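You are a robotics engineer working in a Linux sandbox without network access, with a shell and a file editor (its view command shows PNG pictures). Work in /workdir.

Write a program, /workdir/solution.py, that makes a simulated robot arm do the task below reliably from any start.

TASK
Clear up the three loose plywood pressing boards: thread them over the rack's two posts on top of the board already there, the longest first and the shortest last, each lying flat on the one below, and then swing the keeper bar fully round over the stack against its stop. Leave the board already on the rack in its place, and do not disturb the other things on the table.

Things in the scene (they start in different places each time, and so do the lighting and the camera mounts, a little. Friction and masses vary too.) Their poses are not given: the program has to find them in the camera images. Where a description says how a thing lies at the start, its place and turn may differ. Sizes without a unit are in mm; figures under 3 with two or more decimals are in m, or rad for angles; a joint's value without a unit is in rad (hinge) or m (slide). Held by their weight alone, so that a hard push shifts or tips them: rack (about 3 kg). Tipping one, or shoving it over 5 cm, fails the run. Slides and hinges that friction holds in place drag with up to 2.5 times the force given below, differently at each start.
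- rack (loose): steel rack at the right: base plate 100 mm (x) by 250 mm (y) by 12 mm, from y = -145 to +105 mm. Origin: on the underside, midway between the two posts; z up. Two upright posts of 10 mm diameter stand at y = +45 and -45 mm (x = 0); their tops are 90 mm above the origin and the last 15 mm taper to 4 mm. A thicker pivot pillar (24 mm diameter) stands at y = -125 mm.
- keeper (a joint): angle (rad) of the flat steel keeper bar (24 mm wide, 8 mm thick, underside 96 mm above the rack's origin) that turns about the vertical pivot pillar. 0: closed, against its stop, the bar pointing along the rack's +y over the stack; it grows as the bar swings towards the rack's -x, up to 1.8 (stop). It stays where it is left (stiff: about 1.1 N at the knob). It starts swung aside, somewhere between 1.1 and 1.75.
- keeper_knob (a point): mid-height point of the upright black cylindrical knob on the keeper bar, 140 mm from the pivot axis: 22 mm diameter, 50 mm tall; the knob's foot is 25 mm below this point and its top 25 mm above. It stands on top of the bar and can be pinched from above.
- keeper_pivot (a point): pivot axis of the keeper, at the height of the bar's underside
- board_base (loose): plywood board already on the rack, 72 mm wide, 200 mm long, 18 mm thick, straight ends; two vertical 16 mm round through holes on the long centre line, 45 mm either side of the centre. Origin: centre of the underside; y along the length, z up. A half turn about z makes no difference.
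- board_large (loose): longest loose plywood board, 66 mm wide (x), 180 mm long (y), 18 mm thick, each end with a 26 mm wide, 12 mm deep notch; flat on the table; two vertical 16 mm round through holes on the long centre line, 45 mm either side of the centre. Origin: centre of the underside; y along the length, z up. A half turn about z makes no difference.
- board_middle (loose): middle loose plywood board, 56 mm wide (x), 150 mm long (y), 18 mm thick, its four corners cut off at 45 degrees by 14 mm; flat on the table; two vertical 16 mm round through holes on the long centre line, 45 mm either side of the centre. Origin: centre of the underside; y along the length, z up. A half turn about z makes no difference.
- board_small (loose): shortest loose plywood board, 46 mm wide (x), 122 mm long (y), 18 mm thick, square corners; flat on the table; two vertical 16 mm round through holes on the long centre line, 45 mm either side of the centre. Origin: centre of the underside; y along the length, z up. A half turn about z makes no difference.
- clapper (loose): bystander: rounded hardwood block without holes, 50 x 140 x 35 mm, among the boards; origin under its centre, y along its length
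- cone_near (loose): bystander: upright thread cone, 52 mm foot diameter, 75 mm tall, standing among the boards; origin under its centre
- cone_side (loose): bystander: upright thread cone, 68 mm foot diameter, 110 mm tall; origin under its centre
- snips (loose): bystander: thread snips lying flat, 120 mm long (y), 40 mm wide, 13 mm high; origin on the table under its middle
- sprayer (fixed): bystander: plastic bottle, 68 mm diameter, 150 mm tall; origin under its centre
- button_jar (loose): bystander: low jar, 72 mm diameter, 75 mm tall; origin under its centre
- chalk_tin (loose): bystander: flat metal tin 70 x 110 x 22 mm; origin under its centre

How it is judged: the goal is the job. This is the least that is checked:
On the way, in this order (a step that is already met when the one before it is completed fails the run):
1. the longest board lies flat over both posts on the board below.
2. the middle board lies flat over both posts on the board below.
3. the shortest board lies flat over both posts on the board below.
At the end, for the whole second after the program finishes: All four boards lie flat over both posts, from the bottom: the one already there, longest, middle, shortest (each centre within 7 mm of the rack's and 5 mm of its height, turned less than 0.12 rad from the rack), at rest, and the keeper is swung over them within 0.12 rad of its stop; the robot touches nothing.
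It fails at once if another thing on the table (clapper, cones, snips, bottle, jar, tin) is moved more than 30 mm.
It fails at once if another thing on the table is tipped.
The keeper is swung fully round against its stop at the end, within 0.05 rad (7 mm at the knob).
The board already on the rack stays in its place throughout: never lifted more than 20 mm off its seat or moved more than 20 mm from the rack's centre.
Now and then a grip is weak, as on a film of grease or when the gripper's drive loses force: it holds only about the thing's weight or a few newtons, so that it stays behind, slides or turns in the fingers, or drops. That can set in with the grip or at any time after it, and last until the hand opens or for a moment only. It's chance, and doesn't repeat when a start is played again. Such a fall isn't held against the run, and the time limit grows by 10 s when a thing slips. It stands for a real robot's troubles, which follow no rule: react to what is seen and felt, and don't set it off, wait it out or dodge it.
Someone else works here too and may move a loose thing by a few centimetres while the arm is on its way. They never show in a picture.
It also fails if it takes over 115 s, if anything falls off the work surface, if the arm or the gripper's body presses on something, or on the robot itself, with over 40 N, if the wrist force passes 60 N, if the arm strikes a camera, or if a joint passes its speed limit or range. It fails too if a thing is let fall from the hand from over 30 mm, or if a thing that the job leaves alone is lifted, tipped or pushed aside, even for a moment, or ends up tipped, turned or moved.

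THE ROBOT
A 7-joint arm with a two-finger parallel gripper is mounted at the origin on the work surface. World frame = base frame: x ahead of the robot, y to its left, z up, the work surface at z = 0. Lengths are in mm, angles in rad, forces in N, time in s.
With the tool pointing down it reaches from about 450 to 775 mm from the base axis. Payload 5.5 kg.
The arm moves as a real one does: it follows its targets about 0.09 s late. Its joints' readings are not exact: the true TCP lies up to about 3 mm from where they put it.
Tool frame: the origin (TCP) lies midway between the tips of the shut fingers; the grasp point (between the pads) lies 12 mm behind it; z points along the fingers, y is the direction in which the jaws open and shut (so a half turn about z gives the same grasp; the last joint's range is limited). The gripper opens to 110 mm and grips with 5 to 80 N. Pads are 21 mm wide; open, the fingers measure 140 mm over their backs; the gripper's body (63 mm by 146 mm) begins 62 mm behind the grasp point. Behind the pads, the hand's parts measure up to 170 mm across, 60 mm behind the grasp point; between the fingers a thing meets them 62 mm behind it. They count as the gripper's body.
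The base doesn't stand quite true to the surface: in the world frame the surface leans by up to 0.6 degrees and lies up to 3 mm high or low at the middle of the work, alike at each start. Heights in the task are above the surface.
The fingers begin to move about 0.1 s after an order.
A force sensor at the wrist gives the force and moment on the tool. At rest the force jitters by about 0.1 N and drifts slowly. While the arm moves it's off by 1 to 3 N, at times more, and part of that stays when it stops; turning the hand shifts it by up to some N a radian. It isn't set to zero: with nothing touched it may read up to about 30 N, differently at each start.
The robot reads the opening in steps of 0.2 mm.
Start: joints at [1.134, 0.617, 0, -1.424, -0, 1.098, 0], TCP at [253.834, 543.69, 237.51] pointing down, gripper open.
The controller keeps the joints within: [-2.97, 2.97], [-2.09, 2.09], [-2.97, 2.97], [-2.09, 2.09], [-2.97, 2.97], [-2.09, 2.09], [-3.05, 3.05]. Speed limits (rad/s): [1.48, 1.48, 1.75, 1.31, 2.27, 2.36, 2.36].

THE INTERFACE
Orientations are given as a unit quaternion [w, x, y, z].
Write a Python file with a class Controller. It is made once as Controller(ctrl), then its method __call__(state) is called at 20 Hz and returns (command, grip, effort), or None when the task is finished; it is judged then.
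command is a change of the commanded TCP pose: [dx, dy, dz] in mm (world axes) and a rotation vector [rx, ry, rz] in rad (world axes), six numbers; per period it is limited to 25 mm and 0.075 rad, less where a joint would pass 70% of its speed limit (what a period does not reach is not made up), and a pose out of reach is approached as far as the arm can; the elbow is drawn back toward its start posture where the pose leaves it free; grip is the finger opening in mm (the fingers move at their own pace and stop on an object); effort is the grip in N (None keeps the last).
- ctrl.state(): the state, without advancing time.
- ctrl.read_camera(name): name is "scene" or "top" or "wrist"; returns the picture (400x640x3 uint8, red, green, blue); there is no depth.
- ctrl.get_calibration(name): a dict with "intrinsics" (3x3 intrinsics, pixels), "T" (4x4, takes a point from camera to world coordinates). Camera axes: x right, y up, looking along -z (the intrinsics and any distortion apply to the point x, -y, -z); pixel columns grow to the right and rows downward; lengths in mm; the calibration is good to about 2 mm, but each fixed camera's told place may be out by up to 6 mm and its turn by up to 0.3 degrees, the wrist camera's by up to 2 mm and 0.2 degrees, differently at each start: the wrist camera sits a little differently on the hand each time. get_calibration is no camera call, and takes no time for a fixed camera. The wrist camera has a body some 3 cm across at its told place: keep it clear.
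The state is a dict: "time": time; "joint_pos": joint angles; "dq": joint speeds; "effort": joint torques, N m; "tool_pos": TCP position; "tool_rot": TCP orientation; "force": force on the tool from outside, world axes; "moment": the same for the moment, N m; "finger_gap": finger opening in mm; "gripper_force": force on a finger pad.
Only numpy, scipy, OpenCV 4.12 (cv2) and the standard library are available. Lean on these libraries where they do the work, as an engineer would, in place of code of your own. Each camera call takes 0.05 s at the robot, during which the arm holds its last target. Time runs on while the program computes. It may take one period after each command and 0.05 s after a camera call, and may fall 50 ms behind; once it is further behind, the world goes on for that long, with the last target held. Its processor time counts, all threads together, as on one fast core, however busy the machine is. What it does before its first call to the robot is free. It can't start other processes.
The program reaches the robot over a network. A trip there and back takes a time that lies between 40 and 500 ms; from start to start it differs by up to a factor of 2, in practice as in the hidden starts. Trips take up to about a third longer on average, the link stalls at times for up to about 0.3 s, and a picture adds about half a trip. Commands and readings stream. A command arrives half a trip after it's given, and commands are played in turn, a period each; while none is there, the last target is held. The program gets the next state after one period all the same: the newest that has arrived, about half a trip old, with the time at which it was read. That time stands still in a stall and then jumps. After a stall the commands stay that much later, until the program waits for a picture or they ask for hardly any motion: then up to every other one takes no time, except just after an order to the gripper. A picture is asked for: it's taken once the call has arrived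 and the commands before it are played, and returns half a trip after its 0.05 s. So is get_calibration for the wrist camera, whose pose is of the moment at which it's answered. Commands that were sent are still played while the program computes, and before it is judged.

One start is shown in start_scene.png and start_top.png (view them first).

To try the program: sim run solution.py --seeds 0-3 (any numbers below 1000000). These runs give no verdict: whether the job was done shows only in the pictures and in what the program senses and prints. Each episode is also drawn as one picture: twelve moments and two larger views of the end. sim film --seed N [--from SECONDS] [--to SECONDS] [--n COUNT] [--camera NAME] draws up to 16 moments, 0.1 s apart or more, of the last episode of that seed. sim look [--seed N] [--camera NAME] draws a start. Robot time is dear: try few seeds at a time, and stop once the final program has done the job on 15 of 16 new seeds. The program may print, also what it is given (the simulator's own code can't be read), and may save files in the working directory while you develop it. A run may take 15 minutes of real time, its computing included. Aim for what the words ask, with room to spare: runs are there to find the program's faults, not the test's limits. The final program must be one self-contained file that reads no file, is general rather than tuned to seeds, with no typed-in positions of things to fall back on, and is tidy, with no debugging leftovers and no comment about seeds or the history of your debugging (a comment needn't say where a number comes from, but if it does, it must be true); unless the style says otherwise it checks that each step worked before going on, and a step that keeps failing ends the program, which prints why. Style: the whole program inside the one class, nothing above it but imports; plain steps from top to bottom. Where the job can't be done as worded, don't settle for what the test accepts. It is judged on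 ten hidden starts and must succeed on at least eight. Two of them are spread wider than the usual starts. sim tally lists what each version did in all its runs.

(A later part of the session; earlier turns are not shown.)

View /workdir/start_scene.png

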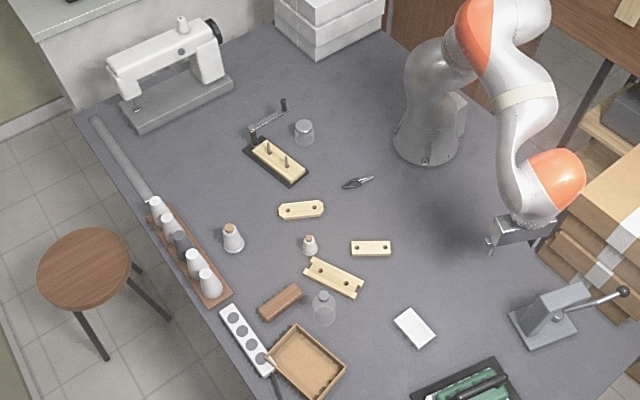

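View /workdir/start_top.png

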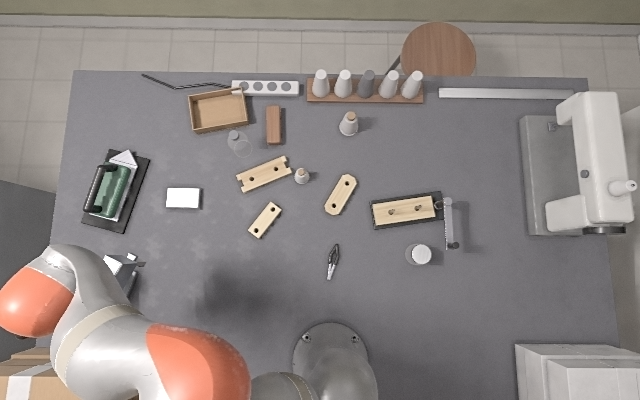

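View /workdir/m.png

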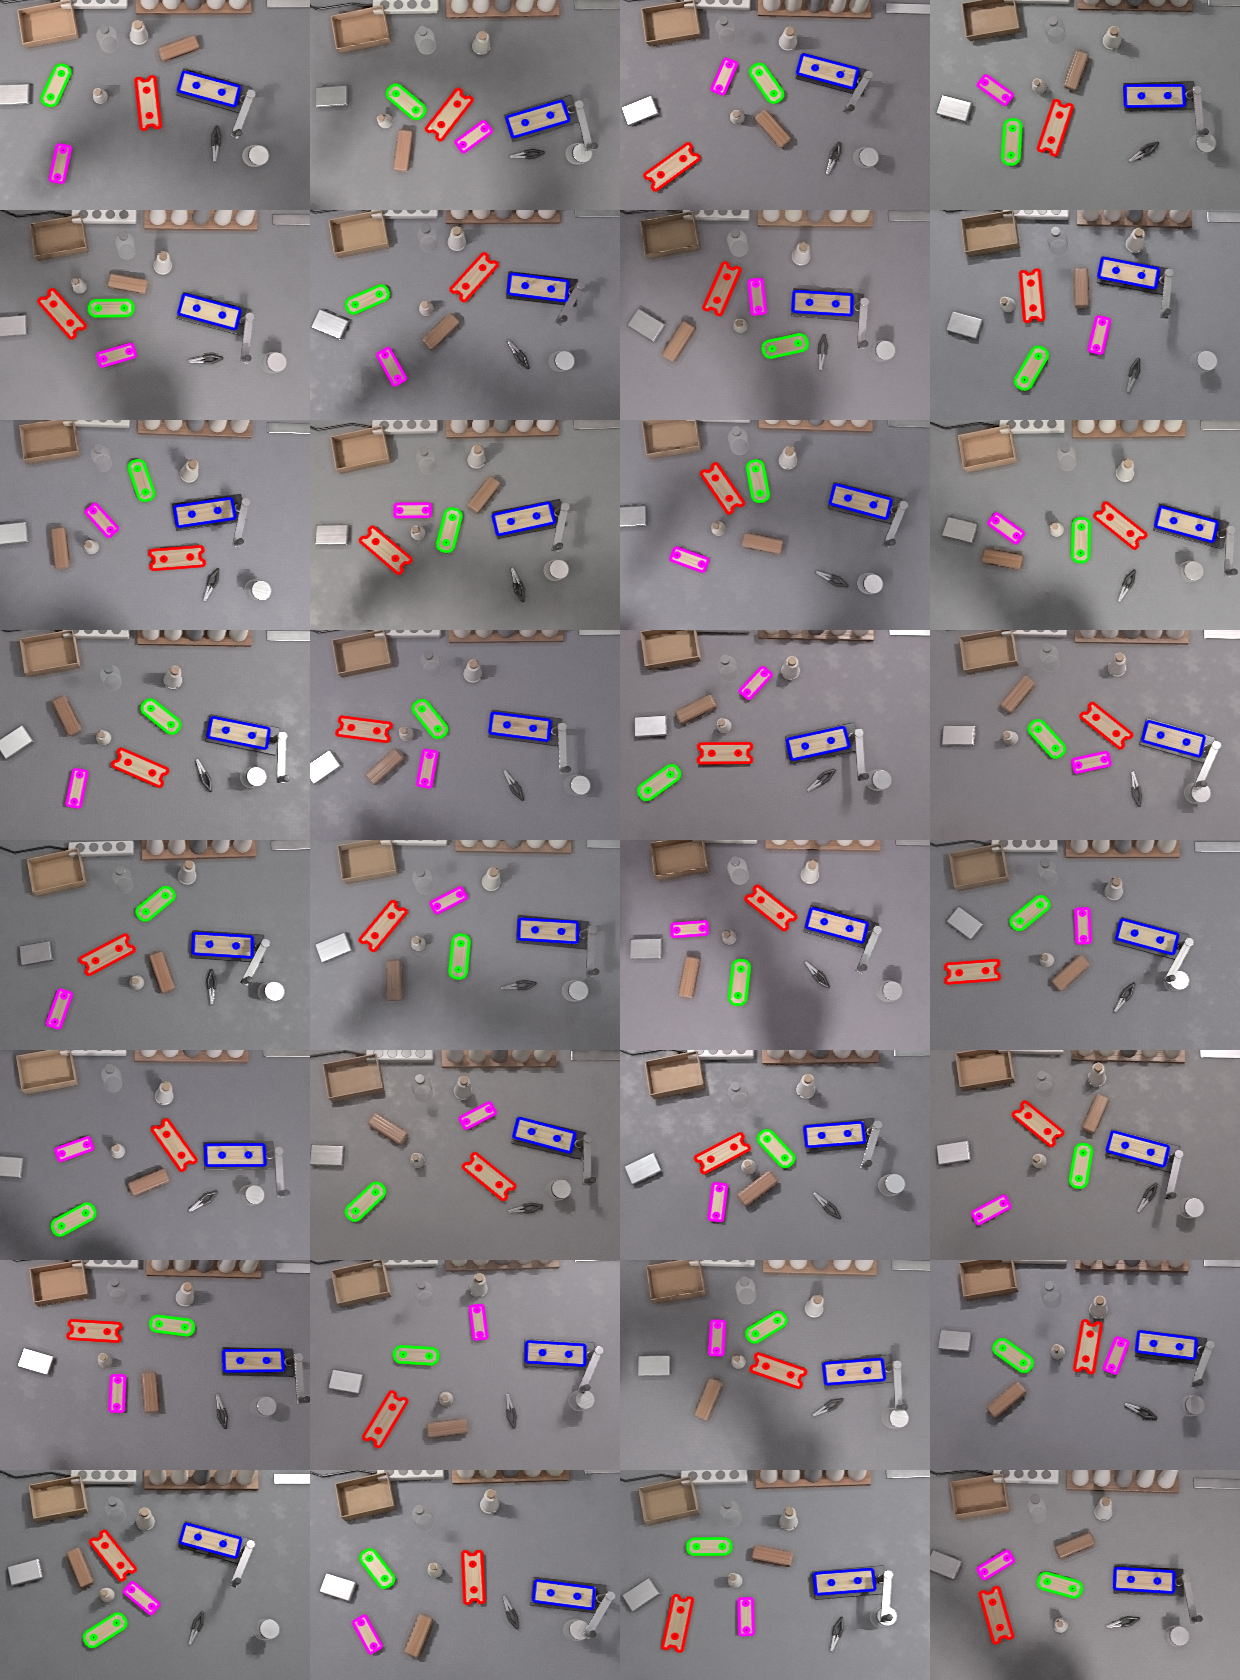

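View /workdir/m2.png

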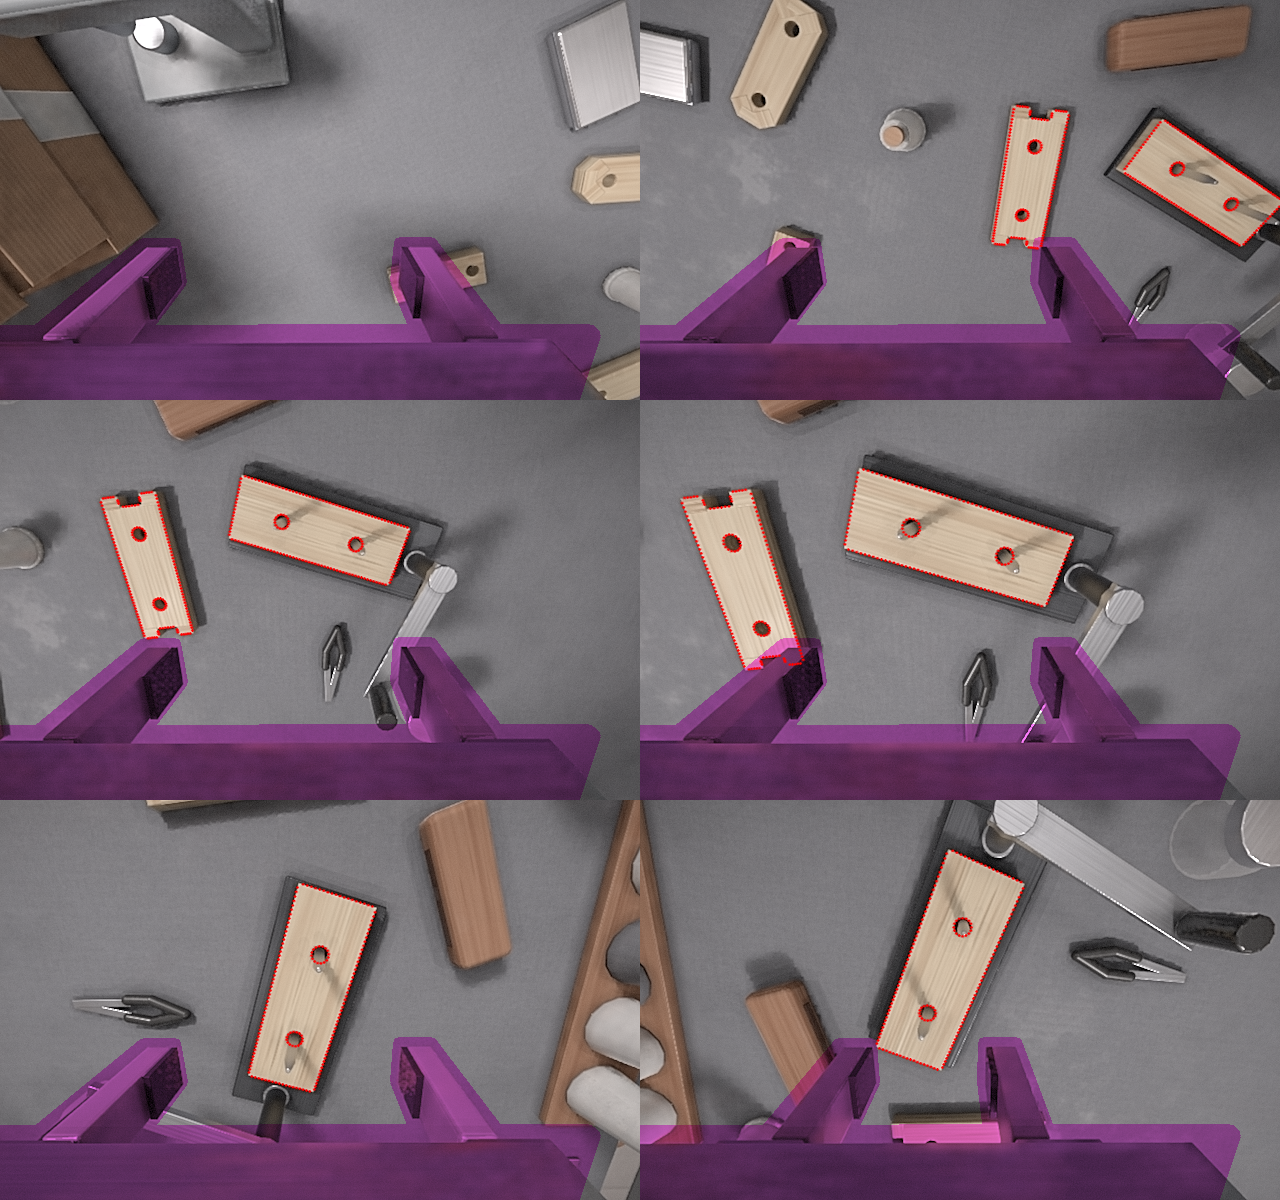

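```bash
cd /workdir; cat > rec.txt <<'E'


import pickle, time as _t
_Base = Controller
class _Ctrl:
    def __init__(s, c): s.c = c; s.shots = []
    def state(s): return s.c.state()
    def get_calibration(s, n): return s.c.get_calibration(n)
    def read_camera(s, n):
        im = s.c.read_camera(n)
        s.shots.append((n, im, s.c.get_calibration(n) if n != 'wrist' else None, s.c.state()))
        return im
class Controller(_Base):
    def __init__(s, ctrl):
        s.log = []; s.notes = []
        super().__init__(_Ctrl(ctrl))
    def say(s, text):
        s.notes.append((s.state['time'], len(s.ctrl.shots) - 1, text)); super().say(text)
    def __call__(s, st):
        out = None
        try:
            out = super().__call__(st)
            s.log.append((st, s.target.copy(), s.opening))
            return out
        finally:
            if out is None or (st['time'] > 112 and len(s.log) % 20 == 0):
                key = int(s.ctrl.shots[0][2]['T'][0, 3] * 1000)
                pickle.dump(dict(shots=s.ctrl.shots, log=s.log, notes=s.notes, lens=s.wrist_lens, mount=s.wrist_mount), open(f'd/r{key}.pk', 'wb'))
                print('saved', key)
E
cat > go.sh <<'E'
cat solution.py rec.txt > dev.py; sim run dev.py --seeds $1
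E
sh go.sh 0-1
```

```text
seed 0: ran (55.91 s, 0.59 s of it while the program computed)
  peaks (forces smoothed over 0.04 s; joint_speed as a share of its limit): {'wrist_N': 34.59, 'joint_speed': 0.65}
  printed:
    [  0.7 s] base [ 605.   -162.5    12.      0.      0.      2.86] 0.77
    [  0.7 s] large [560.    47.5    0.     0.     0.     1.68] 0.78
    [  0.7 s] middle [625.   367.5    0.     0.     0.     1.19] 0.70
    [  0.7 s] small [355.  342.5   0.    0.    0.    1.4] 0.67
    [  4.0 s] large [ 5.52413e+02  4.71370e+01  2.27900e+00 -9.00000e-03 -2.80000e-02
      1.69100e+00] 0.83 0.96
    [  5.8 s] large [ 5.52616e+02  4.66410e+01  1.06300e+00 -2.00000e-03 -8.00000e-03
      1.69100e+00] 0.65 1.00
    [ 11.3 s] held [ 6.480e-01  7.300e-02 -7.185e+00 -2.000e-03  0.000e+00 -0.000e+00] q 0.99
    [ 11.3 s] rack [ 6.02051e+02 -1.65664e+02 -1.37700e+00 -0.00000e+00 -0.00000e+00
     -2.95000e-01] 0.36 0.95
    [ 16.9 s] touch True 1.00
    [ 19.1 s] rack [ 6.01555e+02 -1.64946e+02  1.53400e+00 -0.00000e+00 -0.00000e+00
     -2.95000e-01] 0.66 0.85
    [ 19.1 s] stacking the large board: ok
    [ 21.9 s] middle [ 6.14785e+02  3.65856e+02  2.19800e+00 -2.00000e-03  1.00000e-03
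      1.20200e+00] 0.81 1.00
    [ 23.6 s] middle [ 6.15078e+02  3.65640e+02  1.87500e+00 -1.00000e-03 -5.00000e-03
      1.20200e+00] 0.75 0.99
    [ 30.4 s] held [ 0.899  0.13  -6.191 -0.023 -0.     0.007] q 0.96
    [ 30.4 s] rack [ 6.00130e+02 -1.62519e+02  1.68840e+01  0.00000e+00  0.00000e+00
     -2.96000e-01] 0.24 0.84
    [ 40.7 s] touch False -4.00
    [ 42.6 s] rack [ 6.01602e+02 -1.65137e+02  3.26800e+00  0.00000e+00  0.00000e+00
     -2.93000e-01] 0.50 0.79
    [ 42.6 s] stacking the middle board: ok
    [ 45.8 s] small [ 3.45053e+02  3.39941e+02  1.44600e+00 -3.00000e-03 -1.00000e-02
      1.39900e+00] 0.83 1.00
    [ 47.5 s] small [ 3.45161e+02  3.40359e+02  1.01800e+00  1.00000e-02 -4.60000e-02
      1.40000e+00] 0.77 0.98
    [ 54.4 s] held [ 9.100e-01  1.470e-01 -5.639e+00 -2.600e-02 -0.000e+00  5.000e-03] q 0.94
    [ 54.4 s] rack [ 6.23646e+02 -8.42570e+01  1.75880e+01 -0.00000e+00  0.00000e+00
     -2.83000e-01] 0.27 0.33
    [ 54.4 s] stopped: rack not seen
    saved 327749
seed 1: ran (48.75 s, 0.72 s of it while the program computed)
  peaks (forces smoothed over 0.04 s; joint_speed as a share of its limit): {'wrist_N': 33.13, 'joint_speed': 0.61}
  printed:
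    [  0.7 s] base [ 4.90e+02 -2.15e+02  1.20e+01  0.00e+00  0.00e+00  2.80e-01] 0.82
    [  0.7 s] large [515.    92.5    0.     0.     0.     0.91] 0.70
    [  0.7 s] middle [562.5  245.     0.     0.     0.     2.37] 0.74
    [  0.7 s] small [435.    10.     0.     0.     0.     0.56] 0.74
    [  4.0 s] large [ 5.21347e+02  8.22520e+01  1.19300e+00 -5.00000e-03  1.80000e-02
      9.27000e-01] 0.77 0.95
    [  5.8 s] large [5.21459e+02 8.25830e+01 6.11000e-01 1.00000e-03 9.00000e-03 9.27000e-01] 0.58 0.98
    [ 11.6 s] held [-1.183e+00 -4.100e-02 -6.384e+00 -4.000e-03 -1.000e-03  0.000e+00] q 0.93
    [ 11.6 s] rack [ 4.95599e+02 -2.23892e+02 -2.13600e+00 -0.00000e+00 -0.00000e+00
      2.66000e-01] 0.37 0.97
    [ 17.3 s] touch True 1.60
    [ 19.4 s] rack [ 4.94470e+02 -2.23561e+02 -2.36000e-01 -0.00000e+00 -0.00000e+00
      2.65000e-01] 0.64 0.81
    [ 19.4 s] stacking the large board: ok
    [ 22.1 s] middle [ 5.65887e+02  2.36322e+02  1.81700e+00 -8.00000e-03  5.00000e-03
      2.40400e+00] 0.81 1.00
    [ 23.8 s] middle [ 5.65910e+02  2.36617e+02  9.02000e-01 -2.00000e-03 -1.10000e-02
      2.40600e+00] 0.70 0.99
    [ 30.6 s] held [-1.179e+00  2.000e-01 -6.051e+00 -1.100e-02  1.000e-03  4.000e-03] q 0.96
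    [ 30.6 s] rack [ 4.92519e+02 -2.22333e+02  1.61200e+01 -0.00000e+00  0.00000e+00
      2.62000e-01] 0.21 0.83
    [ 36.4 s] touch False -4.00
    [ 38.4 s] rack [ 4.94795e+02 -2.23561e+02  2.25100e+00 -0.00000e+00 -0.00000e+00
      2.68000e-01] 0.48 0.80
    [ 38.4 s] stacking the middle board: ok
    [ 40.2 s] small [ 4.39454e+02  1.39600e+00  1.12900e+00 -6.00000e-03  1.70000e-02
      5.92000e-01] 0.75 0.97
    [ 42.0 s] small [ 4.39613e+02  1.72500e+00  5.75000e-01 -0.00000e+00  1.10000e-02
      5.91000e-01] 0.72 0.99
    [ 47.3 s] held [-1.208e+00  2.390e-01 -6.257e+00 -4.000e-03 -0.000e+00  1.000e-03] q 0.96
    [ 47.3 s] rack [ 4.70059e+02 -1.41879e+02  1.82800e+01 -0.00000e+00 -0.00000e+00
      2.77000e-01] 0.23 0.33
    [ 47.3 s] stopped: rack not seen
    saved 309302
seed 0 drawn, picture: /workdir/pics/film_3_0.png
seed 1 drawn, picture: /workdir/pics/film_3_1.png
2 run
```

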